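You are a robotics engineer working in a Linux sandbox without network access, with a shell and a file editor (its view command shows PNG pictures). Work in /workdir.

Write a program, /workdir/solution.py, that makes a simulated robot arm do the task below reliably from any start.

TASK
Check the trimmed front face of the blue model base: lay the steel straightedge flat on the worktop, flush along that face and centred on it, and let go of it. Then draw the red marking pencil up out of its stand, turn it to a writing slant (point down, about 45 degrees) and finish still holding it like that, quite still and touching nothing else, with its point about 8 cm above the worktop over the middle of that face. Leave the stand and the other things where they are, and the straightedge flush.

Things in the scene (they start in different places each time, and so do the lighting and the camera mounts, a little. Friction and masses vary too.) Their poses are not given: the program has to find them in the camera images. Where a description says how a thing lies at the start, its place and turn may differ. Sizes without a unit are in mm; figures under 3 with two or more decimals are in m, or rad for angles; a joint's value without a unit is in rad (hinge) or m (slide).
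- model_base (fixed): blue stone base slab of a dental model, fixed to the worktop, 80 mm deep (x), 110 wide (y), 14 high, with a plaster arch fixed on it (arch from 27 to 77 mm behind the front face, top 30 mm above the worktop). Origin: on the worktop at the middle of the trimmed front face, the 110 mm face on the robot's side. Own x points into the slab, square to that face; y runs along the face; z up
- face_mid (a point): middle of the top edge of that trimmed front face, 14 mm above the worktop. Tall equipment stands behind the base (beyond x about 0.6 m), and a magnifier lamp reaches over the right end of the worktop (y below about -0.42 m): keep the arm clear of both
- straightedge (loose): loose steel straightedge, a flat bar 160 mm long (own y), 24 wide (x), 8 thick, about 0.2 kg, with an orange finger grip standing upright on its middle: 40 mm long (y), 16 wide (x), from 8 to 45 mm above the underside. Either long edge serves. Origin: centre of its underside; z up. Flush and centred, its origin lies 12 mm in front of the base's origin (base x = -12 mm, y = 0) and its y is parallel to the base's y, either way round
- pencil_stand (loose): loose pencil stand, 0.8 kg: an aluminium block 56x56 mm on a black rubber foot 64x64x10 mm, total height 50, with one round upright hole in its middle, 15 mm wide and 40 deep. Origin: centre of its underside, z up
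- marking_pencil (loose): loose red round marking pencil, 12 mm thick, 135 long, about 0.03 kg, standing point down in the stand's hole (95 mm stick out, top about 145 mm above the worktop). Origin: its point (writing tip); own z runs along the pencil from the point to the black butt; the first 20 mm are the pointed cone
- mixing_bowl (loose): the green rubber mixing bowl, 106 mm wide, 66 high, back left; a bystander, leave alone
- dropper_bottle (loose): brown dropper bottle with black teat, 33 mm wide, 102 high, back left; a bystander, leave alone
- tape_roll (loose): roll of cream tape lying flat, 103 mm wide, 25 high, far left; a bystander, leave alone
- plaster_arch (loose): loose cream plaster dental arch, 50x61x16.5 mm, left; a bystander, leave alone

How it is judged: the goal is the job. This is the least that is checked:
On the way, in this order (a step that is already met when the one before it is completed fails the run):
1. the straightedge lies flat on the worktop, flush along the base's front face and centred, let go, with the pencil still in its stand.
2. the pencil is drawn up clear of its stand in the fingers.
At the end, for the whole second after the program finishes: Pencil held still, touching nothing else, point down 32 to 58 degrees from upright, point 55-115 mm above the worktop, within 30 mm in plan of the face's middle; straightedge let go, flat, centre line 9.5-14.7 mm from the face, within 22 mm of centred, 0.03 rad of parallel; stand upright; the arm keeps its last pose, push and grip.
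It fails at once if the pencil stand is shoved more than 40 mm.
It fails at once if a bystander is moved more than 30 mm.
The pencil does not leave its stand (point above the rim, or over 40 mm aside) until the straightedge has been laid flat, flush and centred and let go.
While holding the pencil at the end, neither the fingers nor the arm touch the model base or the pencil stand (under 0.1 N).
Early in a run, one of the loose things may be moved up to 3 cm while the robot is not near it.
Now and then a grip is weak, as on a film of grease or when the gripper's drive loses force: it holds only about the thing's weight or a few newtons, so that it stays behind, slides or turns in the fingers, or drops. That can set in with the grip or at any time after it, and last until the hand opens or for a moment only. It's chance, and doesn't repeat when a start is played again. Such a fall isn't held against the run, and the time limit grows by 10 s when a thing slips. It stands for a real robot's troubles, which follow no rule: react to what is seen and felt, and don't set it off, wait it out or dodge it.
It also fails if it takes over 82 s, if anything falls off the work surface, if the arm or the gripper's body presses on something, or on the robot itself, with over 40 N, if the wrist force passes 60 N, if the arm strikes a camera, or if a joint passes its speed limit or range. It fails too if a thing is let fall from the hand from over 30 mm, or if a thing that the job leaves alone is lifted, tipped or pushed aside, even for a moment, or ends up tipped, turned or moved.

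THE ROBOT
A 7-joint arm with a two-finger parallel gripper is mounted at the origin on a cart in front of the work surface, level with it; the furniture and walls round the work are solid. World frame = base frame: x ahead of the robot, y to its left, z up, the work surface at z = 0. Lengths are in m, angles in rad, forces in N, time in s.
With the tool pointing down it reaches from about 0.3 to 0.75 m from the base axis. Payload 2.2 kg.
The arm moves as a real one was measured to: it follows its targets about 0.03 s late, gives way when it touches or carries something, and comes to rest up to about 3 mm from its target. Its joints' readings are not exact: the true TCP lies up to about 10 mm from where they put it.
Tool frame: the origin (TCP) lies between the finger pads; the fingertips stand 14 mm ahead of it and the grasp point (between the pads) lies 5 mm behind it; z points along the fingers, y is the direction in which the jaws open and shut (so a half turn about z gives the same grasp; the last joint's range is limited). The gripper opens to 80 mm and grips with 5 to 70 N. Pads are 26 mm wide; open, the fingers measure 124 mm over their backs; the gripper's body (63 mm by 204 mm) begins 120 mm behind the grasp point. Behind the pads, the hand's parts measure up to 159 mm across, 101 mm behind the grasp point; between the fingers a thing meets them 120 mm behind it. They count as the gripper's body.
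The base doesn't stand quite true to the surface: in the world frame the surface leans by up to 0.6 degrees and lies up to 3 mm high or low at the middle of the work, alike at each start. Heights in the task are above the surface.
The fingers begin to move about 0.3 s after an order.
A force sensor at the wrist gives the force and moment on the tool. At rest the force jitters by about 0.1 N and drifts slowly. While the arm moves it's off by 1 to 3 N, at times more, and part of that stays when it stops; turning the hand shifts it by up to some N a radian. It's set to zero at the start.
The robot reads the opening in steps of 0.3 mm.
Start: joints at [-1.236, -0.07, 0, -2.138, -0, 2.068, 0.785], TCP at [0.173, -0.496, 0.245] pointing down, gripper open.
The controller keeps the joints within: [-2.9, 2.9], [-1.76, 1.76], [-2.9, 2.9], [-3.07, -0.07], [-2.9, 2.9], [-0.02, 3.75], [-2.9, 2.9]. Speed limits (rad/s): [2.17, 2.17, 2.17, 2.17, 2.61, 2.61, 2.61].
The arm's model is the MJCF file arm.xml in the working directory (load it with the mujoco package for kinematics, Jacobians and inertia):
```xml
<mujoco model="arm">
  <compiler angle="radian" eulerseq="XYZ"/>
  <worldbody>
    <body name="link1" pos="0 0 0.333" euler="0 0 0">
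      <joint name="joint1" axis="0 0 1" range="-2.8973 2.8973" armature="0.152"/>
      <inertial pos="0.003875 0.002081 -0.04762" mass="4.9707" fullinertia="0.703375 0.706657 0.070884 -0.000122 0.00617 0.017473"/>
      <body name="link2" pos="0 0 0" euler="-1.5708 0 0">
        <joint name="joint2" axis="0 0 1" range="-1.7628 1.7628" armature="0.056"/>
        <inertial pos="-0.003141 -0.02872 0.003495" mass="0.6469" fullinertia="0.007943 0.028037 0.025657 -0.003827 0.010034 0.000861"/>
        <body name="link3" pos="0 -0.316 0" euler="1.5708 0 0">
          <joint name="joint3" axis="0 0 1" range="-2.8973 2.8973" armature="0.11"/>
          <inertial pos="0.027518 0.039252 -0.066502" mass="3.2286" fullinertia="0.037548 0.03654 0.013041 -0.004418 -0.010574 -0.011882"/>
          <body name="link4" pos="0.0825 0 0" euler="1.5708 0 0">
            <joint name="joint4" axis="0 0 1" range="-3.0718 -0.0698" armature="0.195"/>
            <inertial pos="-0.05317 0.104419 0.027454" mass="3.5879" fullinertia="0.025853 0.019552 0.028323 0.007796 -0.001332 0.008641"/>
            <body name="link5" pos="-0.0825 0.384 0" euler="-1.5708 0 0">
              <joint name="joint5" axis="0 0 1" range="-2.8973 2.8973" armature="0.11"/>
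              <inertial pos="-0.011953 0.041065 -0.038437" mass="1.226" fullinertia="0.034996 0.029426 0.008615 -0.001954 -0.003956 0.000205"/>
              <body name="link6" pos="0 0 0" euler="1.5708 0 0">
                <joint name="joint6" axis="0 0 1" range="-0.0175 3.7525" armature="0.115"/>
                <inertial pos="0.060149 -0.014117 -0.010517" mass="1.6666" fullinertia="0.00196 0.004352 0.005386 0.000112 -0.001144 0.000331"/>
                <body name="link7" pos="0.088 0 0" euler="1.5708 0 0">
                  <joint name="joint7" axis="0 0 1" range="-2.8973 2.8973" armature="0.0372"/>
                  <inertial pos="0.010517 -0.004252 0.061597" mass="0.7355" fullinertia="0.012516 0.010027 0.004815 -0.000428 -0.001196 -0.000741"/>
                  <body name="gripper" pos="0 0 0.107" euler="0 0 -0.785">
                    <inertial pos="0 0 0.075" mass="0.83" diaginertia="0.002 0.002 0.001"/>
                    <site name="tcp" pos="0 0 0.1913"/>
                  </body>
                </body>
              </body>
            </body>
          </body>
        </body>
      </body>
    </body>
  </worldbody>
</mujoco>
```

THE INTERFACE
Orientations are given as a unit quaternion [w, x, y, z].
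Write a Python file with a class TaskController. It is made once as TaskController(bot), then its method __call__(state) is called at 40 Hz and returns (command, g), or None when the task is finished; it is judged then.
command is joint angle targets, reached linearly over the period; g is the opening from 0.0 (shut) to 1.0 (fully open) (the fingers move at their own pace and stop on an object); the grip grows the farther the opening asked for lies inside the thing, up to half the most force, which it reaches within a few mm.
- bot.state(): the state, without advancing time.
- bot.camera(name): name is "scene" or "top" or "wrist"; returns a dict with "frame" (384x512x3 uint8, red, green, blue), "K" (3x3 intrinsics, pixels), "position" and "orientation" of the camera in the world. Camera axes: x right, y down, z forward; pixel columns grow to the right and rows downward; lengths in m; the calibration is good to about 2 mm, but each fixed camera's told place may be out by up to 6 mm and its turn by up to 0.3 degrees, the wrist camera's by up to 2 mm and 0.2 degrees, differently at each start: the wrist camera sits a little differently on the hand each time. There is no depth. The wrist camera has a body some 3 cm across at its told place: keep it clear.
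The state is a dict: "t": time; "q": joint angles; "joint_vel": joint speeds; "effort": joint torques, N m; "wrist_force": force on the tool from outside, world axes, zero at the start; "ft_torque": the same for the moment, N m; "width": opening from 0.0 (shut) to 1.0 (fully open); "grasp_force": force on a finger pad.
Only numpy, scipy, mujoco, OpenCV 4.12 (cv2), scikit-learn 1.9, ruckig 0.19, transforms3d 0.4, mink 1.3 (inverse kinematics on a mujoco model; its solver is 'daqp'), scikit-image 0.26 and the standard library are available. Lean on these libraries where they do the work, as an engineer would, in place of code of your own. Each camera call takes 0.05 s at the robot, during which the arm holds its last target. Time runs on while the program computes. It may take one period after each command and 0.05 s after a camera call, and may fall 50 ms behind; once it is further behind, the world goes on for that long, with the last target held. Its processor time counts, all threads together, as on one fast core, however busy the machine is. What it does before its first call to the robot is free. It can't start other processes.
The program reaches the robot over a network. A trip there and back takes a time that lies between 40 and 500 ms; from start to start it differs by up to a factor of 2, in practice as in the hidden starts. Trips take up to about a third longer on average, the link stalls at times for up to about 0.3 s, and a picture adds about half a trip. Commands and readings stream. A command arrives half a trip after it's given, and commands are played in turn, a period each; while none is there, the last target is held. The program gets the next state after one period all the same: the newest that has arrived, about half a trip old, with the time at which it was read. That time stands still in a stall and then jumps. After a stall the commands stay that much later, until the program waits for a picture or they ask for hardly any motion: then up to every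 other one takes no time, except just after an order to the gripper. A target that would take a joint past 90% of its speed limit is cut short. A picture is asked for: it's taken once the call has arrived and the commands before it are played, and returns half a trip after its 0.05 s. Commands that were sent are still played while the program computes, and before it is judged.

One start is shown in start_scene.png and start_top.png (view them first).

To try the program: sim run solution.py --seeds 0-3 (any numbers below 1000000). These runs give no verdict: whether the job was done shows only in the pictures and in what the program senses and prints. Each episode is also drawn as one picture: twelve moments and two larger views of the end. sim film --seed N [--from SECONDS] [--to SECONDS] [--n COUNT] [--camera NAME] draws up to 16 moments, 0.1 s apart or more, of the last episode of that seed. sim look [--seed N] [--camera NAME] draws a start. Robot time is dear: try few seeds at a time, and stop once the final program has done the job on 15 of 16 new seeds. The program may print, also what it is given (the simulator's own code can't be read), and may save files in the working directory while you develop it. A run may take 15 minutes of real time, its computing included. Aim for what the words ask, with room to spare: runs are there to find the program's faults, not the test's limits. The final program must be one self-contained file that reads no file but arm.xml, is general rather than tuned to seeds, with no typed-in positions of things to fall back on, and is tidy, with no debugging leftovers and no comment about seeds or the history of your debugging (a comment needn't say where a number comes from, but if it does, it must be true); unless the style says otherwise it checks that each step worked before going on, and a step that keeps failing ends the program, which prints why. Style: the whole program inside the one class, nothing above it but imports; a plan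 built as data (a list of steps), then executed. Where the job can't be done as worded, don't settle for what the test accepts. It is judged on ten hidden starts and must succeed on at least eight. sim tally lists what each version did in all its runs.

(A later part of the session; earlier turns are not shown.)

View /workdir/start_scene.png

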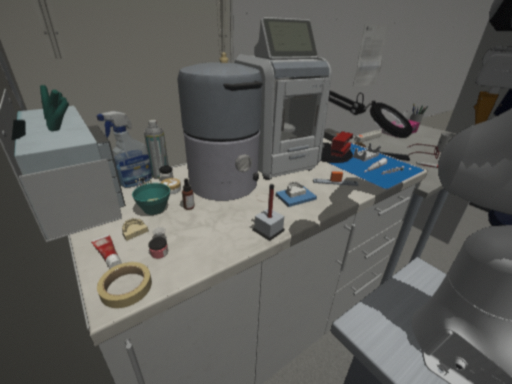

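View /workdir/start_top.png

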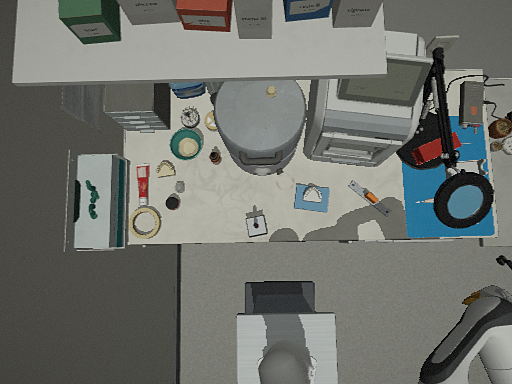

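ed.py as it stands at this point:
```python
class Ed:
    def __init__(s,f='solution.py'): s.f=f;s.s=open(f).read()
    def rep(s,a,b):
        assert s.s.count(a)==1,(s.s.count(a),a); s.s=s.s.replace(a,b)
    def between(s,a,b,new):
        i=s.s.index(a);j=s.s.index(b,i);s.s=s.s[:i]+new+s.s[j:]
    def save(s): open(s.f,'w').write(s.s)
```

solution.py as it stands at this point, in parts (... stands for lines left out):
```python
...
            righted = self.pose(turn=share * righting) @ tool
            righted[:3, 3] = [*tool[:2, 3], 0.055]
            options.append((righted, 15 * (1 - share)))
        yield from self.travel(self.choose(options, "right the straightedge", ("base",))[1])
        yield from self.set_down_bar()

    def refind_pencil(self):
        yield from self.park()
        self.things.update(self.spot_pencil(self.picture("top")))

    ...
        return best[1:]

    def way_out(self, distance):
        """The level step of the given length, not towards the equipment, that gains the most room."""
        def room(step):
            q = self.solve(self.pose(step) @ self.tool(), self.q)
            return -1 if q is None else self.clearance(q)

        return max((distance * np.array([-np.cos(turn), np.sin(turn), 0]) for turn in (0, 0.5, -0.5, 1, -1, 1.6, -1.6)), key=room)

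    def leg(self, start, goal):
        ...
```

```bash
cd /workdir; python - <<'E'
from ed import Ed
e=Ed()
e.between('        return max((distance * np.array([-np.cos','    def leg','''        steps = [distance * np.array([-np.cos(turn), np.sin(turn), 0]) for turn in (0, 0.5, -0.5, 1, -1, 1.6, -1.6)]
        return max((step for step in steps if step[0] > 0 or self.tool()[0, 3] + step[0] > 0.45), key=room)

''')
e.rep('The level step of the given length, not towards the equipment, that gains the most room.',"The level step that gains the most room, neither towards the equipment nor up to the worktop's edge.")
e.rep('''"right the straightedge", ("base",))[1])
        yield from self.set_down_bar()
''','''"right the straightedge", ("base",))[1])
        yield from self.set_down_bar()
        bar = self.things["bar"]
        self.things["bar"] = self.pose(bar[:3, 3] * [1, 1, 0], [0, 0, np.arctan2(-bar[0, 1], bar[1, 1])])
''')
e.save()
E
cat solution.py | head -480
```

```bash
cd /workdir; tail -n +481 solution.py
```

```text
import itertools

import cv2
import mink
import mujoco
import numpy as np
from ruckig import InputParameter, Ruckig, Trajectory
from scipy import ndimage
from scipy.interpolate import CubicSpline
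from scipy.optimize import least_squares
from scipy.spatial.transform import Rotation
from skimage import measure


class TaskController:
    """Lays the straightedge flush on the model base, then holds the pencil slanted above it.

    The top camera finds things roughly, the wrist camera measures them from close by, and the
    wrist force finds the worktop and the face. Poses are 4x4 matrices; units are m, rad, N, s.
    Whatever moves the robot is a generator that yields one command per period.
    """

    class Fault(Exception):
        """A step's check failed."""

    PERIOD = 0.025
    MAX_FAILURES = 4
    OPEN, SHUT = 1.0, 0.0
    STROKE = 0.080
    FIRM_GRIP = 20.0
    CREEP = 0.012               # speed when feeling for contact

    BAR_GRIP_HEIGHT = 0.033     # TCP above the straightedge's underside
    STANDOFF = 0.105            # how far back from a grasp the hand hovers to look
    CARRY_HEIGHT = 0.035        # of the straightedge, where nothing calls for more
    LANDING_GAP = 0.008         # gap to the face where the straightedge is first set down
    LEANS = (0, 0.25, -0.25, 0.5, -0.5, 0.7, -0.7)  # of the hand on the straightedge
    BAR_DOTS = [[0, -0.070, 0.008], [0, 0.070, 0.008]]
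    PENCIL_LENGTH = 0.135
    PAINT = (0.020, 0.126)      # where the red paint starts and ends, from the pencil's point
    PENCIL_GRIP = 0.080         # TCP from the pencil's point
    DRAW = 0.070                # rise that takes the point clear of the stand
    SLANT = np.radians(45)
    POINT_HEIGHT = 0.080

    # The robot's bulk: rods (body, radius, end, end) and, in the tool frame, boxes (half sizes, centre).
    ARM_RODS = [
        ("link5", 0.060, [0, 0, -0.300], [0, 0.020, -0.160]),
        ("link5", 0.050, [0, 0.080, -0.120], [0, 0.080, 0]),
        ("link6", 0.055, [0, 0, -0.020], [0, 0, 0.010]),
        ("link7", 0.048, [0, 0, -0.040], [0, 0, 0.070]),
        ("gripper", 0.022, [0.080, -0.0135, 0.0215], [0.040, -0.0135, 0.0215]),
    ]
    HAND_BOXES = [([0.032, 0.102, 0.033], [0, 0, -0.158]), ([0.022, 0.080, 0.012], [0, 0, -0.113])]
    FINGER_BOXES = [([0.013, 0.006, 0.017], [0, 0.006, -0.003]), ([0.013, 0.011, 0.040], [0, 0.011, -0.060])]

    # Fixed furniture to stay clear of: (kind, half sizes, centre, turn about z).
    KEEP_OUT = {
        "worktop": ("box", [0.4, 0.8, 0.05], [0.78, 0, -0.05], 0),
        "pot": ("cylinder", [0.122, 0.21], [0.733, 0.06, 0.21], 0),
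        "pot handle": ("box", [0.03, 0.06, 0.02], [0.612, 0.062, 0.35], 0),
        "pot dial": ("box", [0.02, 0.03, 0.03], [0.608, 0.062, 0.138], 0),
        "pot valve": ("box", [0.02, 0.015, 0.02], [0.613, 0.009, 0.074], 0),
        "furnace": ("box", [0.14, 0.125, 0.26], [0.776, -0.238, 0.26], -0.167),
        "furnace handles": ("box", [0.01, 0.05, 0.03], [0.638, -0.215, 0.09], -0.167),
        "lamp": ("box", [0.25, 0.12, 0.14], [0.65, -0.54, 0.14], 0),
        "jar": ("cylinder", [0.026, 0.022], [0.518, 0.365, 0.022], 0),
        "glass": ("cylinder", [0.022, 0.020], [0.568, 0.345, 0.020], 0),
        "left clutter": ("box", [0.2, 0.1, 0.015], [0.58, 0.50, 0.015], 0),
        "back clutter": ("box", [0.1, 0.25, 0.13], [0.85, 0.4, 0.13], 0),
        "glove dispenser": ("box", [0.135, 0.06, 0.07], [0.505, 0.493, 0.285], 0),
        "gloves": ("box", [0.07, 0.03, 0.03], [0.50, 0.48, 0.385], 0),
        "left wall": ("box", [0.8, 0.05, 0.6], [0.4, 0.57, 0.4], 0),
        "own column": ("cylinder", [0.12, 0.21], [0, 0, 0.21], 0),
    }
    # The shapes of the things, in their own frames: (kind, half sizes, centre).
    THING_SHAPES = {
        "base": [("box", [0.040, 0.055, 0.007], [0.040, 0, 0.007]),
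                 ("box", [0.025, 0.031, 0.015], [0.052, 0, 0.015])],
        "bar": [("box", [0.012, 0.080, 0.004], [0, 0, 0.004]),
                ("box", [0.008, 0.020, 0.0225], [0, 0, 0.0225])],
        "stand": [("box", [0.032, 0.032, 0.025], [0, 0, 0.025])],
        "pencil": [("cylinder", [0.006, 0.0675], [0, 0, 0.0675])],
        "bottle": [("cylinder", [0.021, 0.052], [0, 0, 0.052])],
        "bowl": [("cylinder", [0.058, 0.034], [0, 0, 0.034])],
    }

    def __init__(self, bot):
        self.bot = bot
        self.build_model()
        self.things = {}        # name -> pose in the world
        self.held = None        # (name, pose in the tool frame)
        self.grip = self.OPEN
        self.jaw = self.STROKE  # the opening that moves are planned for
        self.grasp = None       # tool pose of the grasp in hand
        self.bar_marks = None   # how the straightedge looked when it was gripped
        self.taken_from = None  # where the held pencil rested
        self.trail = []         # the way the pencil has come since
        self.delay = 0.7        # bound on the network's round trip, timed with each picture
        self.state = self.q = None
        self.plan = [
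            # name, action, what to do when it fails, the step to go on from then
            ("survey", self.survey, [], "survey"),
            ("measure base", self.measure_base, [self.park], "survey"),
            ("measure stand", self.measure_stand, [self.refind_pencil], "measure stand"),
            ("sight straightedge", self.sight_bar, [self.recover_bar], "sight straightedge"),
            ("lift straightedge", self.lift_bar, [self.put_back], "sight straightedge"),
            ("carry straightedge", self.carry_bar, [self.set_down_bar], "sight straightedge"),
            ("lay straightedge", self.lay_bar, [self.release], "check straightedge"),
            ("check straightedge", self.check_bar, [], "sight straightedge"),
            ("sight pencil", self.sight_pencil, [self.refind_pencil], "sight pencil"),
            ("draw pencil", self.draw_pencil, [self.put_back], "sight pencil"),
            ("slant pencil", self.slant_pencil, [self.return_pencil], "sight pencil"),
        ]
        self.commands = self.execute()

    def __call__(self, state):
        self.state = state
        if self.q is None:
            self.q = np.array(state["q"])
        return next(self.commands, None)

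    def execute(self):
        names = [step[0] for step in self.plan]
        failures = dict.fromkeys(names, 0)
        index = 0
        while index < len(self.plan):
            name, action, remedies, resume = self.plan[index]
            try:
                yield from action()
                index += 1
                continue
            except self.Fault as fault:
                print(f"{self.state['t']:.1f} s: '{name}' failed: {fault}")
            failures[name] += 1
            try:
                self.require(failures[name] < self.MAX_FAILURES, "it keeps failing")
                for remedy in remedies:
                    yield from remedy()
            except self.Fault as fault:
                print(f"Giving up at '{name}': {fault}")
                return
            index = names.index(resume)
        print(f"{self.state['t']:.1f} s: done")

    def require(self, condition, reason):
        if not condition:
            raise self.Fault(reason)

    # ------------------------------------------------------------------ steps

    def survey(self):
        yield from self.wait(0.05)
        view = self.picture("top")
        self.things["base"] = self.spot_base(view)
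        self.things["bar"] = self.spot_bar(view)
        self.things.update(self.spot_pencil(view))
        self.things.update(self.spot_bystanders(view))

    def measure_base(self):
        rough = self.things["base"]
        options = [(rough @ self.pose([0.01, 0, 0]) @ self.hand(turn, lean) @ self.pose([0, 0, -0.14]), 2 * abs(lean))
                   for turn in (0, np.pi) for lean in (0, 0.2, -0.2, 0.4, -0.4)]
        yield from self.travel(self.choose(options, "look at the base")[1])
        base = self.locate_base((yield from self.look()))
        correction = self.pose(base[:3, 3] - rough[:3, 3])
        self.things = {name: correction @ pose for name, pose in self.things.items()}
        self.things["base"] = base

    def measure_stand(self):
        """Takes a close look at the stand if it may crowd the straightedge's place."""
        x, y = (np.linalg.inv(self.things["base"]) @ self.things["stand"])[:2, 3]
        if np.hypot(x + 0.018, max(abs(y) - 0.080, 0)) < 0.095:
            yield from self.sight_pencil()

    def sight_bar(self):
        yield from self.sight("bar", self.bar_grasps, self.locate_bar, ("bar", "base"))

    def lift_bar(self):
        yield from self.take("bar", 0.040)
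        self.bar_marks = self.held_bar_marks((yield from self.look()))
        yield from self.shift([0, 0, 0.02], 0.08)
        yield from self.check_bar_seat()
        self.require(self.state["grasp_force"] > self.FIRM_GRIP, "the grip has gone weak")

    def carry_bar(self):
        if self.clearance(self.q, ("base",)) < 0.012:
            yield from self.shift(self.way_out(0.03), 0.08)
        options = [(self.pose([0, 0, self.CARRY_HEIGHT]) @ tool, cost) for tool, cost in self.laying_poses(self.held[1])]
        yield from self.travel(self.choose(options, "lay the straightedge", ("base", "stand"))[1])
        yield from self.check_bar_seat()

    def lay_bar(self):
        inward, up = self.things["base"][:3, 0], np.array([0, 0, 1.0])
        landed = yield from self.press(-up, self.CARRY_HEIGHT + 0.008, 4.0, speed=0.035, creep=0.014)
        self.require(landed and self.holding(), "the straightedge was not felt to land")
        touched = yield from self.press(inward, self.LANDING_GAP + 0.010, 5.0, speed=self.CREEP)
        self.require(touched, "the face was not felt")
        yield from self.release()

    def check_bar(self):
        view = yield from self.look()
        bar = self.things["bar"] = self.locate_bar(view)
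        self.require(bar[2, 2] > 0.995, "the straightedge is not lying flat")
        offset = np.linalg.inv(self.locate_base(view, behind=bar)) @ bar
        gap, along, skew = -offset[0, 3] - 0.012, offset[1, 3], np.arcsin(offset[0, 1])
        report = f"gap {gap * 1e3:.1f} mm, off centre {along * 1e3:.1f} mm, skew {skew:.3f} rad"
        self.require(abs(gap) < 0.0015 and abs(along) < 0.016 and abs(skew) < 0.018, report)
        print(f"{self.state['t']:.1f} s: straightedge flush: {report}")

    def sight_pencil(self):
        standing = self.standing(self.things["pencil"])
        self.jaw = self.STROKE if standing else 0.030
        yield from self.sight("pencil", self.pencil_grasps, self.locate_pencil, ("pencil", "stand") if standing else ("pencil",))

    def draw_pencil(self):
        yield from self.take("pencil", 0.012)
        yield from self.shift([0, 0, self.DRAW], 0.08)
        slip = yield from self.measure_pencil_slip()
        self.require(slip < 0.016, f"the pencil slid {slip * 1e3:.0f} mm in the fingers")
        self.require(self.state["grasp_force"] > self.FIRM_GRIP, "the grip has gone weak")
        self.taken_from = self.grasp @ self.held[1]

    def slant_pencil(self):
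        """Aims the pencil, and aims again from its new seat if it has shifted in the fingers."""
        self.trail = []
        for _ in range(2):
            _, legs = self.choose(self.writing_poses(), "slant the pencil")
            self.trail += legs
            yield from self.travel(legs)
            yield from self.wait(0.4)
            slip = yield from self.measure_pencil_slip()
            if slip < 0.003:
                self.require(self.state["grasp_force"] > 1.0, "the fingers barely hold the pencil")
                return
        raise self.Fault("the pencil keeps sliding in the fingers")

    # ------------------------------------------------------------------ remedies

    def park(self):
        """Draws the hand back out of the top camera's view of the worktop."""
        side = np.clip(self.tool()[1, 3], -0.2, 0.2)
        options = [(self.pose([0.29, side, 0.26]) @ self.hand(turn), 0) for turn in (np.pi / 2, np.pi, -np.pi / 2)]
        yield from self.travel(self.choose(options, "park")[1])

    def refind_bar(self):
        yield from self.park()
        self.things["bar"] = self.spot_bar(self.picture("top"))

    def recover_bar(self):
        """Looks for the straightedge again, or shifts it if the trouble is how it lies."""
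        back = self.pose([0, 0, -self.STANDOFF])
        if any(cost + self.rate(tool, ("bar", "base"), back)[0] < 20 for tool, cost in self.bar_grasps()):
            yield from self.refind_bar()
        else:
            yield from self.resettle_bar()

    def resettle_bar(self):
        """Takes a tipped or hemmed-in straightedge by any grasp and stands it where there is more room."""
        yield from self.sight("bar", self.rescue_grasps, self.locate_bar, ("bar", "base"))
        by_ends = abs(self.grasp[:3, 1] @ self.things["bar"][:3, 1]) > 0.7
        yield from self.take("bar", 0.040 if by_ends else 0.016)
        yield from self.shift([0, 0, 0.016], 0.08)
        yield from self.shift(self.way_out(0.04), 0.08)
        tool = self.tool()
        righting = Rotation.align_vectors([[0, 0, 1]], [(tool @ self.held[1])[:3, 2]])[0].as_rotvec()
        options = []
        for share in (1, 0.8, 0.6):
            righted = self.pose(turn=share * righting) @ tool
            righted[:3, 3] = [*tool[:2, 3], 0.055]
            options.append((righted, 15 * (1 - share)))
        yield from self.travel(self.choose(options, "right the straightedge", ("base",))[1])
        yield from self.set_down_bar()
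        bar = self.things["bar"]
        self.things["bar"] = self.pose(bar[:3, 3] * [1, 1, 0], [0, 0, np.arctan2(-bar[0, 1], bar[1, 1])])

    def refind_pencil(self):
        yield from self.park()
        self.things.update(self.spot_pencil(self.picture("top")))

    def lower_to_grasp(self):
        way = self.grasp[:3, 3] - self.tool()[:3, 3]
        if self.holding() and np.linalg.norm(way) > 0.004:
            yield from self.press(self.unit(way), np.linalg.norm(way), 4.0, speed=0.03)

    def put_back(self):
        """Lowers whatever is still in the fingers to where it was just taken from, and lets go."""
        yield from self.lower_to_grasp()
        yield from self.release()

    def set_down_bar(self):
        if self.holding():
            yield from self.press(np.array([0, 0, -1.0]), self.tool()[2, 3] - 0.022, 4.0, speed=0.025)
        lost = not self.holding()
        yield from self.release()
        if lost:
            yield from self.refind_bar()

    def return_pencil(self):
        """Takes the pencil back to where it came from for a fresh grip, or looks for it if it has fallen."""
        if self.holding():
            self.grasp = self.taken_from @ np.linalg.inv(self.held[1])
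            yield from self.travel([path[::-1] for path in self.trail[::-1]])
        if self.holding():
            yield from self.line(self.pose([0, 0, 0.055]) @ self.grasp, 0.08)
            yield from self.lower_to_grasp()
        lost = not self.holding()
        self.require(lost or self.apart(self.tool(), self.grasp)[0] < 0.025, "the pencil does not go back in its place")
        yield from self.release()
        if lost:
            yield from self.refind_pencil()

    # ------------------------------------------------------------------ handling

    def sight(self, name, grasps, locate, touch):
        """Hovers in line with a grasp of the thing and measures it, until the two agree."""
        back = self.pose([0, 0, -self.STANDOFF])
        _, legs = self.choose(grasps(), f"grasp the {name}", touch, back)
        for _ in range(4):
            yield from self.travel(legs)
            self.things[name] = locate((yield from self.look()))
            self.grasp, legs = self.choose(grasps(), f"grasp the {name}", touch, back)
            distance, angle = self.apart(self.grasp @ back, self.tool())
            if distance < 0.02 and angle < 0.3:
                yield from self.travel(legs)
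                return
        raise self.Fault(f"the measurements of the {name} do not settle")

    def take(self, name, thickness):
        """Moves in on the sighted thing and grips it."""
        yield from self.set_grip(self.jaw / self.STROKE)
        yield from self.line(self.grasp @ self.pose([0, 0, -0.012]), 0.12)
        blocked = yield from self.press(self.grasp[:3, 2], 0.012, 6.0, speed=0.04)
        if blocked:
            yield from self.shift(-0.002 * self.grasp[:3, 2], 0.02)
        yield from self.close_firmly(thickness)
        self.held = (name, self.seat_between_pads(name))
        self.jaw, self.grasp = thickness, self.tool()

    def close_firmly(self, thickness):
        """Closes on a thing that is still resting in its place, taking a fresh grip if one feels weak."""
        for _ in range(3):
            yield from self.set_grip(self.SHUT)
            width, force = self.state["width"] * self.STROKE, self.state["grasp_force"]
            self.require(abs(width - thickness + 0.002) < 0.006, f"the fingers closed to {width * 1e3:.0f} mm")
            if force > self.FIRM_GRIP:
                return
            print(f"{self.state['t']:.1f} s: the grip is only {force:.1f} N, gripping afresh")
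            yield from self.set_grip((thickness + 0.018) / self.STROKE)
        raise self.Fault("the grip stays weak")

    def seat_between_pads(self, name):
        """The thing's pose in the tool frame once the closing pads have centred and squared it."""
        seat = np.linalg.inv(self.tool(self.state["q"])) @ self.things[name]
        if name == "bar":
            side = seat[:3, np.abs(seat[1, :2]).argmax()]
            squared = np.array([0, np.sign(side[1]), 0])
        else:
            side = seat[:3, 2]
            squared = side * [1, 0, 1]
        seat = self.pose(turn=Rotation.align_vectors([squared], [side])[0].as_rotvec()) @ seat
        seat[1, 3] = 0
        return seat

    def check_bar_seat(self):
        """Compares the straightedge in the fingers with how it looked when it was gripped."""
        view = yield from self.look()
        self.require(self.holding(), "the straightedge is no longer in the fingers")
        shift = np.nanmax(np.abs(self.held_bar_marks(view) - self.bar_marks))
        self.require(shift < 3, f"the straightedge has shifted in the fingers by {shift:.0f} pixels")

    def measure_pencil_slip(self):
        """Updates the pencil's seat in the fingers and returns how far its point has moved there."""
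        view = yield from self.look()
        self.require(self.holding(), "the pencil is no longer in the fingers")
        before, after = self.held[1], self.pencil_seat(view)
        self.held = ("pencil", after)
        return self.apart(before, after)[0]

    def holding(self):
        return self.held is not None and self.state["width"] * self.STROKE > 0.004

    def release(self):
        """Opens the fingers and backs away along them, or just rises if the load has already fallen."""
        lost = self.held is not None and not self.holding()
        if self.holding():
            self.things[self.held[0]] = self.tool(self.state["q"]) @ self.held[1]
        yield from self.set_grip(min(self.OPEN, self.state["width"] + 0.3))
        self.held = None
        if lost:
            yield from self.shift([0, 0, max(0.03, 0.15 - self.tool()[2, 3])], 0.18)
        else:
            yield from self.line(self.tool() @ self.pose([0, 0, -self.STANDOFF]), 0.18)
        yield from self.set_grip(self.OPEN)
        self.jaw = self.STROKE

    def laying_poses(self, seat):
        """Tool poses that set the straightedge down before the face, off centre only to spare the stand."""
        into_stand = np.linalg.inv(self.things["stand"]) @ self.things["base"]
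        for aside in (0, 0.004, -0.004, 0.008, -0.008, 0.012, -0.012):
            swept = self.corners(np.linspace(-0.024 - self.LANDING_GAP, 0, 12), [aside - 0.080, aside + 0.080], [0])
            if np.abs(self.moved(into_stand, swept)[:, :2]).max(axis=1).min() > 0.032 + 0.006:
                break
        else:
            aside = 0.012 * np.sign(-np.linalg.inv(into_stand)[1, 3])
        spots = [self.pose([-0.012 - self.LANDING_GAP, aside, 0], [0, 0, turn]) for turn in (0, np.pi)]
        tools = [self.things["base"] @ spot @ np.linalg.inv(seat) for spot in spots]
        return [(tool, self.rate(tool, ("bar", "base", "stand"), self.pose([0, 0, -self.STANDOFF]))[0]) for tool in tools]

    def bar_grasps(self):
        """Grasps on the ends of the finger grip, priced by their lean and the room left for laying.

        In a tight spot the hand may stand off centre: the closing fingers then draw the bar under it.
        """
        bar, options = self.things["bar"], []
        if bar[2, 2] < 0.96:
            return options
        for turn, lean in itertools.product((0, np.pi), self.LEANS):
            grasp = self.pose([0, 0, self.BAR_GRIP_HEIGHT]) @ self.hand(turn, lean)
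            cost = 2 * abs(lean) + min(cost for _, cost in self.laying_poses(np.linalg.inv(grasp)))
            options += [(bar @ self.pose([0, aside, 0]) @ grasp, cost + 80 * abs(aside)) for aside in (0, 0.013, -0.013)]
        return options

    def rescue_grasps(self):
        """Grasps on the finger grip however the straightedge lies, with the fingertips above the worktop."""
        bar = self.things["bar"]
        heading = np.arctan2(bar[0, 1], -bar[1, 1])
        options = []
        for turn, lean in itertools.product(np.arange(0, 4, 1 if bar[2, 2] > 0.96 else 2) * np.pi / 2, self.LEANS):
            tool = self.pose((bar @ [0, 0, 0.030, 1])[:3]) @ self.hand(heading + turn, lean)
            tool[2, 3] = max(tool[2, 3], self.things["base"][2, 3] + 0.003 + 0.014 * np.cos(lean) + 0.013 * np.sin(abs(lean)))
            options.append((tool, abs(lean) + 2 * (1 + tool[:3, 2] @ bar[:3, 2])))
        return options

    def pencil_grasps(self):
        """Grasps along a standing pencil, never with the camera end-on to it, or across a fallen one."""
        pencil = self.things["pencil"]
        if self.standing(pencil):
            middle = self.pose((pencil @ [0, 0, self.PENCIL_GRIP, 1])[:3])
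            options = [(middle @ self.hand(turn, lean), 3 * abs(lean))
                       for turn in np.arange(24) * np.pi / 12 for lean in (0, -0.25, -0.5)]
            drawn = self.pose([0, 0, self.DRAW])
            return [(tool, cost + 0.5 * self.rate(drawn @ tool, ("pencil", "stand"))[0]) for tool, cost in options]
        heading = np.arctan2(pencil[1, 2], pencil[0, 2])
        return [(self.pose((pencil @ [0, 0, along, 1])[:3] + [0, 0, 0.0085]) @ self.hand(heading + turn), 20 * abs(along - 0.075))
                for turn in (0, np.pi) for along in (0.075, 0.055, 0.095, 0.115)]

    def writing_poses(self):
        """Tool poses that slant the pencil over the face.

        Those are cheaper where it rests on the lower finger and points away from the worktop's edge.
        """
        point = self.things["base"] @ self.pose([0, 0, self.POINT_HEIGHT])
        seat = self.held[1].copy()
        seat[:3, :3] = Rotation.align_vectors([seat[:3, 2], [0, 1, 0]], [[0, 0, 1], [0, 1, 0]], [np.inf, 1])[0].as_matrix()
        options = []
        for heading, spin in itertools.product(np.radians(np.arange(90, 271, 22.5)), np.arange(4) * np.pi / 2):
            pencil = point @ self.pose(turn=Rotation.from_euler("ZYZ", [heading, self.SLANT, spin]).as_rotvec())
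            tool = pencil @ np.linalg.inv(seat)
            if tool[2, 2] < -0.6:
                options.append((tool, 1.5 * (1 - abs(tool[2, 1]) / np.sin(self.SLANT)) + 0.8 * (1 + np.cos(heading))))
        return options

    @staticmethod
    def standing(pencil):
        return pencil[2, 2] > 0.8

    # ------------------------------------------------------------------ motion

    def wait(self, seconds):
        for _ in range(round(seconds / self.PERIOD)):
            yield self.q, self.grip

    def settle(self):
        """Waits until the readings have caught up with the commands and show the arm at rest."""
        yield from self.wait(self.delay)
        for _ in range(60):
            if np.abs(self.state["q"] - self.q).max() < 0.02 and np.abs(self.state["joint_vel"]).max() < 0.015:
                return
            yield self.q, self.grip
```

```text

    def set_grip(self, opening):
        """Opens the fingers to the given width, or shuts them until they have stood still for a moment."""
        self.grip, widths = opening, []
        for _ in range(160):
            yield self.q, self.grip
            now, width = self.state["t"], self.state["width"]
            widths.append((now, width))
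            earlier = [past for t, past in widths if t < now - 0.25]
            if opening != self.SHUT:
                if abs(width - opening) < 0.05:
                    return
            elif earlier and width < widths[0][1] - 0.1 and abs(earlier[-1] - width) < 0.01:
                return
        raise self.Fault("the fingers do not respond")

    def follow(self, path, speed):
        """Runs smoothly through joint waypoints, with the TCP no faster than the given speed."""
        path = np.array(path)
        points = np.array([self.tool(q)[:3, 3] for q in path])
        joint_time = (np.abs(np.diff(path, axis=0)) / [1.1, 1.1, 1.1, 1.1, 1.4, 1.4, 1.8]).max(axis=1)
        tool_time = np.linalg.norm(np.diff(points, axis=0), axis=1) / speed
        knots = np.r_[0, np.cumsum(np.maximum(joint_time, tool_time) + 1e-4)]
        bend = np.abs(CubicSpline(knots, path)(knots, 2)).max()
        knots *= np.clip(np.sqrt(bend / 8), 1, 2)
        spline = CubicSpline(knots, path)
        request, profile = InputParameter(1), Trajectory(1)
        request.target_position = [knots[-1]]
        request.max_velocity, request.max_acceleration, request.max_jerk = [1.0], [3.0], [20.0]
        Ruckig(1).calculate(request, profile)
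        for t in np.arange(1, profile.duration / self.PERIOD + 1) * self.PERIOD:
            self.q = spline(profile.at_time(min(t, profile.duration))[0][0])
            yield self.q, self.grip

    def line(self, tool, speed):
        """A short, straight move to a tool pose."""
        start, path = self.tool(), [self.q]
        turn = Rotation.from_matrix(start[:3, :3].T @ tool[:3, :3]).as_rotvec()
        way = tool[:3, 3] - start[:3, 3]
        for share in np.linspace(0, 1, int(np.linalg.norm(way) / 0.015) + 3)[1:]:
            path.append(self.solve(self.pose(share * way) @ start @ self.pose(turn=share * turn), path[-1]))
            self.require(path[-1] is not None, "a straight move leaves the arm's reach")
        yield from self.follow(path, speed)

    def shift(self, offset, speed):
        yield from self.line(self.pose(offset) @ self.tool(), speed)

    def travel(self, legs):
        """Follows a route, but no further once the load is lost."""
        for path in legs:
            yield from self.follow(path, 0.25 if self.held else 0.45)
            if self.held and not self.holding():
                return

    def press(self, direction, reach, force, speed, creep=0.0):
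        """Advances until the force is felt, then eases to a light touch; returns whether it was felt.

        The last stretch of the reach, creep long, is covered slowly. Losing the load ends the move.
        """
        yield from self.settle()
        start, zero = self.tool(), self.state["wrist_force"] @ direction
        lag = (start[:3, 3] - self.tool(self.state["q"])[:3, 3]) @ direction
        steps = np.r_[np.arange(0, reach - creep, speed * self.PERIOD),
                      np.arange(reach - creep, reach, self.CREEP * self.PERIOD), reach]
        history = []
        for tick in range(len(steps) + 60):
            q = self.solve(self.pose(direction * steps[min(tick, len(steps) - 1)]) @ start, self.q)
            self.require(q is not None, "a guarded move leaves the arm's reach")
            self.q = q
            yield self.q, self.grip
            history.append(zero - self.state["wrist_force"] @ direction)
            reached = (self.tool(self.state["q"])[:3, 3] - start[:3, 3]) @ direction
            if min(history[-3:]) > force and tick > 3:
                yield from self.line(self.pose(direction * (reached + lag + 0.001)) @ start, 0.03)
                return True
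            if (tick > len(steps) and reached + lag > reach - 0.0015) or (self.held and not self.holding()):
                break
        return False

    # ------------------------------------------------------------------ planning

    def build_model(self):
        self.model = mujoco.MjModel.from_xml_path("arm.xml")
        self.data = mujoco.MjData(self.model)
        self.ik = mink.Configuration(self.model)
        self.ik_task = mink.FrameTask("tcp", "site", position_cost=1.0, orientation_cost=0.3)
        self.ik_limits = [mink.ConfigurationLimit(self.model, min_distance_from_limits=0.06)]
        self.furniture = [(name, self.pose(centre, [0, 0, turn]), (kind, half, [0, 0, 0]))
                          for name, (kind, half, centre, turn) in self.KEEP_OUT.items()]
        self.hand_points = self.box_points(self.HAND_BOXES)
        self.finger_points = self.box_points(self.FINGER_BOXES)
        self.load_points = {"bar": self.box_points([shape[1:] for shape in self.THING_SHAPES["bar"]]),
                            "pencil": self.box_points([([0.005, 0.005, 0.0675], [0, 0, 0.0675])])}

    def box_points(self, boxes):
        """Points at most 15 mm apart on the faces of boxes."""
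        clouds = []
        for half, centre in boxes:
            grid = self.corners(*(np.linspace(-h, h, int(2 * h / 0.015) + 2) for h in half))
            clouds.append(grid[np.isclose(np.abs(grid), half).any(axis=1)] + centre)
        return np.vstack(clouds)

    def tool(self, q=None):
        """The TCP's pose at the given joint angles, or at the last commanded ones."""
        self.data.qpos[:] = self.q if q is None else q
        mujoco.mj_kinematics(self.model, self.data)
        pose = np.eye(4)
        pose[:3, :3], pose[:3, 3] = self.data.site_xmat[0].reshape(3, 3), self.data.site_xpos[0]
        return pose

    def solve(self, tool, seed=None):
        """Inverse kinematics from a seed, by default an elbow-up posture facing the pose."""
        if seed is None:
            wrist = tool @ [0, 0, -0.3, 1]
            seed = np.array([np.arctan2(wrist[1], wrist[0]), 0.1, 0, -2.1, 0, 2.2, 0])
            rest = self.tool(seed)[:3, :3].T @ tool[:3, :3]
            seed[6] = np.clip(np.arctan2(rest[1, 0] - rest[0, 1], rest[0, 0] + rest[1, 1]), -2.8, 2.8)
        self.ik.update(seed)
        self.ik_task.set_target(mink.SE3.from_matrix(tool))
        for _ in range(20):
            if np.abs(self.ik_task.compute_error(self.ik)).max() < 5e-5:
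                return self.ik.q.copy()
            step = mink.solve_ik(self.ik, [self.ik_task], 1.0, "daqp", damping=1e-4, limits=self.ik_limits)
            self.ik.integrate_inplace(step / max(1.0, np.abs(step).max() / 0.6), 1.0)
        return None

    def clearance(self, q, touch=()):
        """Least distance, up to 5 cm, from the robot and its load to the scene.

        The fingers and the load may come close to the worktop and to the things named in touch.
        """
        tool, load = self.tool(q), self.held[0] if self.held else None
        bulk = [(self.data.body(body).xpos + np.linspace(a, b, 6) @ self.data.body(body).xmat.reshape(3, 3).T, radius)
                for body, radius, a, b in self.ARM_RODS]
        bulk.append((self.moved(tool, self.hand_points), 0))
        finger = self.finger_points + [0, self.jaw / 2, 0]
        tips = [(self.moved(tool, finger * [1, side, 1]), 0) for side in (1, -1)]
        if load:
            tips.append((self.moved(tool @ self.held[1], self.load_points[load]), 0))
        points = np.vstack([cloud for cloud, _ in bulk + tips])
        radii = np.concatenate([np.full(len(cloud), radius) for cloud, radius in bulk + tips])
        bulk_count = sum(len(cloud) for cloud, _ in bulk)
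        scene = self.furniture + [(name, pose, shape) for name, pose in self.things.items() if name != load
                                  for shape in self.THING_SHAPES[name]]
        least = 0.05
        for name, pose, (kind, half, centre) in scene:
            count = bulk_count if name in ("worktop", *touch) else len(points)
            x, y, z = np.abs((points[:count] - pose[:3, 3]) @ pose[:3, :3] - centre).T
            outside = np.maximum(np.array([x, y, z] if kind == "box" else [np.hypot(x, y), z]) - np.c_[half], 0)
            least = min(least, (np.linalg.norm(outside, axis=0) - radii[:count]).min())
        return least

    def rate(self, tool, touch=(), back=None):
        """(cost, joint angles) of a tool pose, or of it and the approach pose that lies back from it.

        Tight clearance, joints near their limits, near-singular postures and a swung-out elbow cost more.
        """
        cost, q = 0, None
        for pose in [tool] if back is None else [tool, tool @ back]:
            q = self.solve(pose, q)
            gap = -1 if q is None else self.clearance(q, touch)
            if gap < 0.002 or abs(q[2]) > 0.9:
                return np.inf, None
            spare = np.minimum(q - self.model.jnt_range[:, 0], self.model.jnt_range[:, 1] - q).min()
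            jacobian = self.ik.get_frame_jacobian("tcp", "site") * np.c_[[1, 1, 1, 0.3, 0.3, 0.3]]
            agility = np.linalg.svd(jacobian, compute_uv=False)[-1]
            cost += max(0, 0.03 / gap - 1) + 60 * max(0, 0.25 - spare) ** 2 + 1.5 * max(0, 0.07 / agility - 1) + q[2] ** 2
        return cost, q

    def choose(self, options, purpose, touch=(), back=None):
        """The best of the (tool pose, extra cost) options, and a route to it or to its approach pose."""
        rated = []
        for tool, extra in sorted(options, key=lambda option: option[1]):
            if extra > min((cost for cost, _, _ in rated), default=1e3) + 1:
                break
            cost, q = self.rate(tool, touch, back)
            if q is not None:
                rated.append((cost + extra + 0.25 * np.abs(q - self.q).max(), tool, q))
        best = (np.inf, None, None)
        for tried, (cost, tool, q) in enumerate(sorted(rated, key=lambda option: option[0])[:16]):
            if cost > best[0] - 0.2 or (tried >= 4 and best[1] is not None):
                break
            gap, legs = self.route(q)
            cost += 0.2 * len(legs) + max(0, 0.02 / max(gap, 0.001) - 1)
            if gap > 0.002 and cost < best[0]:
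                best = (cost, tool, legs)
        self.require(best[1] is not None, f"there is no room to {purpose}")
        return best[1:]

    def way_out(self, distance):
        """The level step that gains the most room, neither towards the equipment nor up to the worktop's edge."""
        def room(step):
            q = self.solve(self.pose(step) @ self.tool(), self.q)
            return -1 if q is None else self.clearance(q)

        steps = [distance * np.array([-np.cos(turn), np.sin(turn), 0]) for turn in (0, 0.5, -0.5, 1, -1, 1.6, -1.6)]
        return max((step for step in steps if step[0] > 0 or self.tool()[0, 3] + step[0] > 0.45), key=room)

    def leg(self, start, goal):
        """Joint waypoints of a straight TCP move; the hand turns the way its last joint has to."""
        first, last = self.tool(start), self.tool(goal)
        turn = Rotation.from_matrix(last[:3, :3] @ first[:3, :3].T)
        matrix = turn.as_matrix()
        yaw = np.arctan2(matrix[1, 0] - matrix[0, 1], matrix[0, 0] + matrix[1, 1])
        yaw += 2 * np.pi * np.round(((goal - start) @ [1, 0, 1, 0, 0, 0, -1] - yaw) / (2 * np.pi))
        tilt = (Rotation.from_rotvec([0, 0, -yaw]) * turn).as_rotvec()
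        way = last[:3, 3] - first[:3, 3]
        count = int(max(np.linalg.norm(way) / 0.025, np.abs(goal - start).max() / 0.14)) + 3
        path = [start]
        for share in np.linspace(0, 1, count)[1:-1]:
            tool = self.pose(turn=[0, 0, share * yaw]) @ self.pose(turn=share * tilt) @ first
            tool[:3, 3] = first[:3, 3] + share * way
            path.append(self.solve(tool, start + share * (goal - start)))
            self.require(path[-1] is not None, "a straight move leaves the arm's reach")
        path.append(goal)
        self.require(np.abs(np.diff(path, axis=0)).max() < 0.3, "a straight move passes a singular posture")
        return path

    def route(self, goal):
        """(clearance, legs) to the goal: direct if that is clear, else raised or drawn back towards the robot."""
        ends = (self.q, goal)
        points = [self.tool(q)[:3, 3] for q in ends]
        low, high = sorted(point[2] for point in points)
        wanted = min(0.025, min(self.clearance(q) for q in ends) - 0.002)
        if self.held:
            detours = [(high, None), (high, 0.46), (high + 0.05, None), (high + 0.10, None), (high + 0.10, 0.44), (high + 0.16, 0.42)]
        else:
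            detours = [(low, None), (high, None), (max(high, 0.21), None), (max(high, 0.21), 0.44), (max(high, 0.28), 0.38)]
        best = (-1.0, [])
        for height, limit in detours:
            vias = []
            for q, point in zip(ends, points):
                raised = np.array([0, 0, max(0, height - point[2])])
                drawn = raised + [min(0, limit - point[0]) if limit else 0, 0, 0]
                vias.append([self.solve(self.pose(offset) @ self.tool(q), q) for offset in (raised, drawn)])
            stops = [self.q, *vias[0], *vias[1][::-1], goal]
            if any(q is None for q in stops):
                continue
            try:
                legs = [self.leg(a, b) for a, b in zip(stops, stops[1:]) if np.abs(a - b).max() > 1e-3]
            except self.Fault:
                continue
            gap = min((self.clearance(q) for path in legs for q in path[1:]), default=np.inf)
            if gap >= wanted:
                return gap, legs
            best = max(best, (gap, legs), key=lambda rated: rated[0])
        return best

    # ------------------------------------------------------------------ geometry

    @staticmethod
    def pose(place=(0, 0, 0), turn=(0, 0, 0)):
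        pose = np.eye(4)
        pose[:3, :3], pose[:3, 3] = cv2.Rodrigues(np.array(turn, float))[0], place
        return pose

    def hand(self, turn, lean=0.0):
        """A hand pointing down, turned about the vertical and leant about its jaw axis."""
        return self.pose(turn=[0, 0, turn]) @ self.pose(turn=[np.pi, 0, 0]) @ self.pose(turn=[0, lean, 0])

    @staticmethod
    def moved(pose, points):
        return points @ pose[:3, :3].T + pose[:3, 3]

    @staticmethod
    def unit(vector):
        return vector / np.linalg.norm(vector)

    @staticmethod
    def apart(a, b):
        return np.linalg.norm(a[:3, 3] - b[:3, 3]), Rotation.from_matrix(a[:3, :3].T @ b[:3, :3]).magnitude()

    @staticmethod
    def corners(xs, ys, zs):
        return np.array(list(itertools.product(xs, ys, zs)), float)

    @staticmethod
    def rings(*levels):
        """Points on circles round the z axis, one circle for each (radius, z)."""
        angles = np.arange(16) * np.pi / 8
        return np.vstack([np.c_[r * np.cos(angles), r * np.sin(angles), np.full(16, z)] for r, z in levels])

    @staticmethod
< truncated lines 284-375 >
...ng_pencil(self, patch, sense):
        level = self.pose(patch["centre"] + [0, 0, 0.006], [0, 0, patch["across"]])
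        return level @ self.pose(turn=[sense * np.pi / 2, 0, 0]) @ self.pose([0, 0, -np.mean(self.PAINT)])

    def spot_bystanders(self, view):
        """The two bystanders that are tall enough to be in the way."""
        found = {}
        bowls = [patch for patch in self.patches(view, self.tint(view, "green") > 0.1, 0.06) if patch["size"][1] > 0.07]
        if bowls:
            found["bowl"] = self.pose(max(bowls, key=lambda patch: patch["size"][0])["centre"])
        r, g, b = cv2.split(view["rgb"])
        brown = np.minimum(r - g, 3 * (g - b)) / (r + g + 20) * (r < 125)
        grid = self.corners(np.arange(0.39, 0.76, 0.003), np.arange(0, 0.42, 0.003), [0])
        for name in ("stand", "bar"):
            grid = grid[np.linalg.norm(grid - self.things[name][:3, 3], axis=1) > 0.045]
        shoulder = self.sample(brown, self.project(view, grid[:, None] + self.rings((0.013, 0.055)))).mean(axis=1)
        teat = self.sample(r, self.project(view, grid[:, None] + self.rings((0.003, 0.095)))).mean(axis=1)
        score = shoulder * (teat < 100)
        if score.max() > 0.02:
            found["bottle"] = self.pose(grid[score.argmax()])
        return found

    # ------------------------------------------------------------------ measuring, wrist camera

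    def cover(self, view, solids, margin):
        """Mask of the pixels within a margin of convex solids, each given as (points, pose)."""
        mask = np.zeros(view["rgb"].shape[:2], np.uint8)
        for points, pose in solids:
            cv2.fillConvexPoly(mask, cv2.convexHull(self.project(view, points, pose).round().astype(np.int32)), 1)
        return cv2.dilate(mask, np.ones((2 * margin + 1,) * 2)) > 0

    def finger_cover(self, view):
        half = view["width"] / 2
        finger = np.vstack([self.corners([-0.013, 0.013], [half, half + 0.002], [0.014]),
                            self.corners([-0.014, 0.014], [half, half + 0.045], [-0.09])])
        return self.cover(view, [(finger * [1, side, 1], view["tool"]) for side in (1, -1)], 7)

    def outline(self, view, colour, level, expected, hidden, what):
        """The coloured patch nearest an expected point, and its edge to a fraction of a pixel."""
        tint = self.tint(view, colour)
        found = self.patches(view, (tint > level) & ~hidden, expected[2], least=60)
        found = [patch for patch in found if np.linalg.norm((patch["centre"] - expected)[:2]) < 0.07]
        self.require(found, f"the {what} is not in the wrist camera's view")
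        patch = max(found, key=lambda patch: (tint[tuple(patch["pixels"].T)] - level).sum())
        inside = np.zeros(tint.shape, np.uint8)
        inside[tuple(patch["pixels"].T)] = 1
        peak = cv2.dilate(tint * inside, np.ones((5, 5)))
        edge = np.vstack(measure.find_contours(np.where(peak > 0, tint / np.maximum(peak, level), 0), 0.5))[:, ::-1]
        ignored = cv2.dilate(hidden.astype(np.uint8), np.ones((3, 3))) | cv2.erode(inside, np.ones((7, 7)))
        edge = edge[self.sample(ignored.astype(np.float32), edge) == 0]
        self.require(len(edge) > 30, f"too little of the {what} is in view")
        return patch, edge

    def beyond(self, view, pixels, solid, pose):
        """Signed distance of pixels from the silhouette of a convex solid."""
        projected = self.project(view, solid, pose)
        hull = projected[cv2.convexHull(projected.astype(np.float32), returnPoints=False)[:, 0]]
        sides = np.roll(hull, -1, axis=0) - hull
        normals = sides[:, ::-1] * [1, -1] / (np.linalg.norm(sides, axis=1, keepdims=True) + 1e-9)
        return (pixels @ normals.T - (hull * normals).sum(axis=1)).max(axis=1)

    def fit(self, misfit, guess, spread, frame=None, marks=None):
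        """Robust pose fit to an outline; returns the pose and the share of the outline it explains.

        spread says how far the pose may be from the guess, as shifts and turns in the frame.
        """
        frame = self.pose(guess[:3, 3]) if frame is None else frame
        local, spread = np.linalg.inv(frame) @ guess, np.array(spread)

        def pose(x):
            return frame @ self.pose(*np.split(x * spread, 2)) @ local

        def residuals(x, scale):
            errors = misfit(pose(x))
            robust = np.sign(errors) * scale * np.sqrt(np.log1p((errors / scale) ** 2))
            return np.r_[robust * 15 / np.sqrt(len(errors)), x, marks(pose(x)) if marks else []]

        x = np.zeros(6)
        for scale in (4.0, 0.7):
            x = least_squares(residuals, x, args=(scale,), max_nfev=15, ftol=1e-3).x
        return pose(x), np.mean(np.abs(misfit(pose(x))) < 1.5)

    def locate_base(self, view, behind=None):
        """Fits the slab's outline. A straightedge lying before it hides the face, but gives the worktop's level."""
        guess, hidden = self.things["base"].copy(), self.finger_cover(view)
        spread = [0.02, 0.02, 0.01, 0.002, 0.002, 0.1]
        if behind is not None:
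            hidden |= self.cover(view, [(self.corners([-0.012, 0.012], [-0.08, 0.08], [0, 0.008]), behind),
                                        (self.grip_solid(), behind)], 4)
            guess[2, 3], spread[2] = behind[2, 3], 0.0002
        _, edge = self.outline(view, "blue", 0.12, (guess @ [0.04, 0, 0.014, 1])[:3], hidden, "base")
        arch = self.cover(view, [(self.corners([0.02, 0.085], [-0.038, 0.038], [0.014, 0.03]), guess)], 3)
        edge = edge[self.sample(arch.astype(np.float32), edge) == 0]
        inset = 0.0005  # the slab's rounded edges make its outline a little smaller
        slab = self.corners([inset, 0.080 - inset], [inset - 0.055, 0.055 - inset], [0, 0.014])
        pose, share = self.fit(lambda pose: self.beyond(view, edge, slab, pose), guess, spread)
        self.require(share > 0.6, "the blue patch does not match the base")
        return pose

    def grip_solid(self):
        """The straightedge's finger grip, with its rounded edges."""
        rounding = 0.0025
        core = self.corners([rounding - 0.008, 0.008 - rounding], [rounding - 0.020, 0.020 - rounding], [0.008, 0.045 - rounding])
        ball = np.array([self.unit(way) for way in self.corners([-1, 0, 1], [-1, 0, 1], [0, 1]) if way.any()])
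        return (core[:, None] + rounding * ball).reshape(-1, 3)

    def locate_bar(self, view):
        """Fits the finger grip's outline, refined by the dark dots at the bar's ends: flat, or else tipped."""
        hidden, solid = self.finger_cover(view), self.grip_solid()
        if "bottle" in self.things:
            hidden |= self.cover(view, [(self.rings((0.021, 0), (0.021, 0.07)), self.things["bottle"])], 2)
        patch, edge = self.outline(view, "orange", 0.27, self.things["bar"][:3, 3] * [1, 1, 0] + [0, 0, 0.027], hidden, "straightedge")

        def misfit(pose):
            return self.beyond(view, edge, solid, pose)

        def attempt(turn, roll, leeway):
            rolled = self.pose(turn=[0, 0, patch["across"] + turn]) @ self.pose(turn=[0, roll, 0])
            place = patch["centre"] - 0.027 * rolled[:3, 2] * [1, 1, 0] + [0, 0, level + 0.012 * abs(np.sin(roll))]
            spread = [0.02, 0.02, 0.004, leeway, leeway, 0.5]
            pose, share = self.fit(misfit, self.pose(place) @ rolled, spread)
            seen = [(dot, self.find_dot(view, pose, dot, hidden)) for dot in np.array(self.BAR_DOTS)]
            seen = [(dot, pixel) for dot, pixel in seen if pixel is not None]
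            if seen:
                dots, pixels = map(np.array, zip(*seen))
                pose, share = self.fit(misfit, pose, spread, marks=lambda pose: 8 * (self.project(view, dots, pose) - pixels).ravel())
            return pose, share, len(seen)

        level = self.things["base"][2, 3]
        pose, share, dots = attempt(0, 0, 0.003)
        if share > 0.7 and dots:
            return pose
        tipped = [attempt(turn, roll, 0.2) for turn in (0, np.pi / 2) for roll in (0, 0.8, -0.8, 1.6, -1.6)]
        pose, share, _ = max(tipped, key=lambda fit: fit[1] + 0.2 * fit[2] + self.bar_edge_strength(view, fit[0]))
        self.require(share > 0.6, "the orange patch does not match the straightedge")
        return pose

    def bar_edge_strength(self, view, bar):
        """How much of the steel bar's silhouette lies on edges in the picture, from 0 to 1."""
        slab = self.corners([-0.012, 0.012], [-0.080, 0.080], [0, 0.008])
        rim = self.cover(view, [(slab, bar)], 2) & ~ndimage.binary_erosion(self.cover(view, [(slab, bar)], 0), iterations=2)
        rim &= ~self.cover(view, [(self.grip_solid(), bar)], 5)
        slope = ndimage.gaussian_gradient_magnitude(np.log(view["rgb"][..., 0] + 10), 1)
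        return np.clip(slope[rim] / 0.03, 0, 1).mean()

    def find_dot(self, view, bar, dot, hidden):
        """The pixel near the expected dot that is darker than its rim all round, if there is one."""
        span = np.arange(-0.009, 0.0091, 0.0004)
        centres = dot + self.corners(span, span, [0])
        light = np.log(view["rgb"].mean(axis=2) + 5)
        inner, outer = (self.sample(light, self.project(view, centres[:, None] + self.rings((radius, 0)), bar))
                        for radius in (0.003, 0.005))
        score = np.clip(outer - inner, -0.1, 0.35).mean(axis=1)
        weights = np.maximum(score - 0.85 * score.max(), 0) * (np.linalg.norm(centres - centres[score.argmax()], axis=1) < 0.003)
        if score.max() < 0.2:
            return None
        pixel = self.project(view, weights @ centres / weights.sum(), bar)
        return None if self.sample(hidden.astype(np.float32), pixel[None])[0] else pixel

    def pencil_misfit(self, view, edge, start):
        """Misfit of the outline of the red paint, which runs from start to the black butt."""
        paint, butt = (self.rings((0.006, low), (0.006, high))
                       for low, high in ((start, self.PAINT[1]), (self.PAINT[1], self.PENCIL_LENGTH)))
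        return lambda pose: np.maximum(self.beyond(view, edge, paint, pose), -self.beyond(view, edge, butt, pose))

    def thick_red(self, view):
        """Mask of red things in the background that are too thick to be the pencil."""
        red = cv2.morphologyEx((self.tint(view, "red") > 0.08).astype(np.uint8), cv2.MORPH_CLOSE, np.ones((9, 9)))
        thick = cv2.morphologyEx(red, cv2.MORPH_OPEN, cv2.getStructuringElement(cv2.MORPH_ELLIPSE, (29, 29)))
        return cv2.dilate(thick, np.ones((21, 21))) > 0

    def locate_pencil(self, view):
        guess, level = self.things["pencil"], self.things["base"][2, 3]
        middle = (guess @ [0, 0, 0.080, 1])[:3]
        hidden = self.finger_cover(view) | self.thick_red(view)
        if self.standing(guess):
            hidden |= ~self.cover(view, [(self.rings((0.05, 0.035), (0.04, 0.115)), guess)], 0)
        patch, edge = self.outline(view, "red", 0.08, middle, hidden, "pencil")
        if self.standing(guess):
            rim = self.on_level(view, patch["pixels"][:, ::-1], level + 0.047)
            ways = (rim - view["pose"][:3, 3]) * [1, 1, 0]
            nearest = np.linalg.norm(ways, axis=1).argmin()
            guess = self.pose(rim[nearest] + 0.006 * self.unit(ways[nearest]) - [0, 0, 0.037])
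            pose, share = self.fit(self.pencil_misfit(view, edge, 0.034), guess, [0.02, 0.02, 0.0005, 0.05, 0.05, 1e-3],
                                   guess @ self.pose([0, 0, 0.040]))
            self.require(share > 0.7 and pose[2, 2] > 0.97, "the red patch does not match a standing pencil")
            self.things["stand"] = self.locate_stand(view, (pose @ [0, 0, 0.03, 1])[:3] * [1, 1, 0] + [0, 0, level])
        else:
            butt = self.corners([0], [0], np.linspace(self.PAINT[1], self.PENCIL_LENGTH, 7))
            guess = min((self.pose([0, 0, level]) @ self.lying_pencil(patch, sense) for sense in (1, -1)),
                        key=lambda pose: self.sample(view["rgb"][..., 0], self.project(view, butt, pose)).min())
            pose, share = self.fit(self.pencil_misfit(view, edge, self.PAINT[0]), guess, [0.02, 0.02, 0.0005, 0.005, 0.005, 0.2],
                                   self.pose(patch["centre"]))
            self.require(share > 0.6, "the red patch does not match a lying pencil")
        return pose

    def locate_stand(self, view, place):
        """The stand at a known place, turned so that the rim of its foot lies on the darkest pixels."""
        rim = self.corners([-0.031, 0.031], np.linspace(-0.03, 0.03, 13), [0.007])
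        rim = np.vstack([rim, rim[:, [1, 0, 2]]])
        light = np.log(view["rgb"].mean(axis=2) + 10)
        poses = [self.pose(place, [0, 0, turn]) for turn in np.radians(np.arange(0, 90, 3))]
        return min(poses, key=lambda pose: self.sample(light, self.project(view, rim, pose)).mean())

    def held_bar_marks(self, view):
        """The row of the held finger grip's upper edge, and the pixels of the dots (NaN where hidden)."""
        hidden = self.finger_cover(view)
        bar = view["tool"] @ self.held[1]
        elsewhere = ~self.cover(view, [(self.grip_solid(), bar)], 15)
        _, edge = self.outline(view, "orange", 0.27, view["tool"][:3, 3], hidden | elsewhere, "straightedge")
        dots = [self.find_dot(view, bar, dot, hidden) for dot in np.array(self.BAR_DOTS)]
        return np.concatenate([np.percentile(edge[:, 1], [15]), *([np.nan] * 2 if dot is None else dot for dot in dots)])

    def pencil_seat(self, view):
        """The held pencil's pose in the tool frame, from the rows where its paint ends.

        The fingers hide its sides, but it can only slide along itself and turn between the pads.
        """
        seat = self.held[1]
        slot = self.cover(view, [(self.corners([-0.09, 0.09], [-0.007, 0.007], [-0.07, 0.1]), view["tool"])], 2)
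        regions = measure.regionprops(measure.label(ndimage.binary_closing((self.tint(view, "red") > 0.08) & slot, np.ones((9, 1)))))
        pads = self.project(view, np.zeros(3), view["tool"])
        regions = [region for region in regions if region.area > 80 and region.bbox[0] < pads[1] + 10]
        self.require(regions, "the pencil is not to be seen in the fingers")
        top, _, bottom, _ = max(regions, key=lambda region: region.area).bbox
        camera = (np.linalg.inv(view["tool"]) @ view["pose"])[:3, 3]

        def slipped(x):
            return self.pose(turn=[0, x[1], 0]) @ self.pose(x[0] * seat[:3, 2]) @ seat

        def residuals(x):
            pose = slipped(x)
            facing = self.unit(np.cross(pose[:3, 2], np.cross(camera - pose[:3, 3], pose[:3, 2])))
            ends = self.moved(pose, self.corners([0], [0], self.PAINT)) + 0.006 * facing
            rows = np.sort(self.project(view, ends, view["tool"])[:, 1]).clip(4, len(slot) - 4)
            return np.r_[rows - [top - 0.5, bottom - 0.5], x / [0.02, 0.1]]

        return slipped(least_squares(residuals, [0, 0], x_scale=[0.01, 0.1]).x)
```

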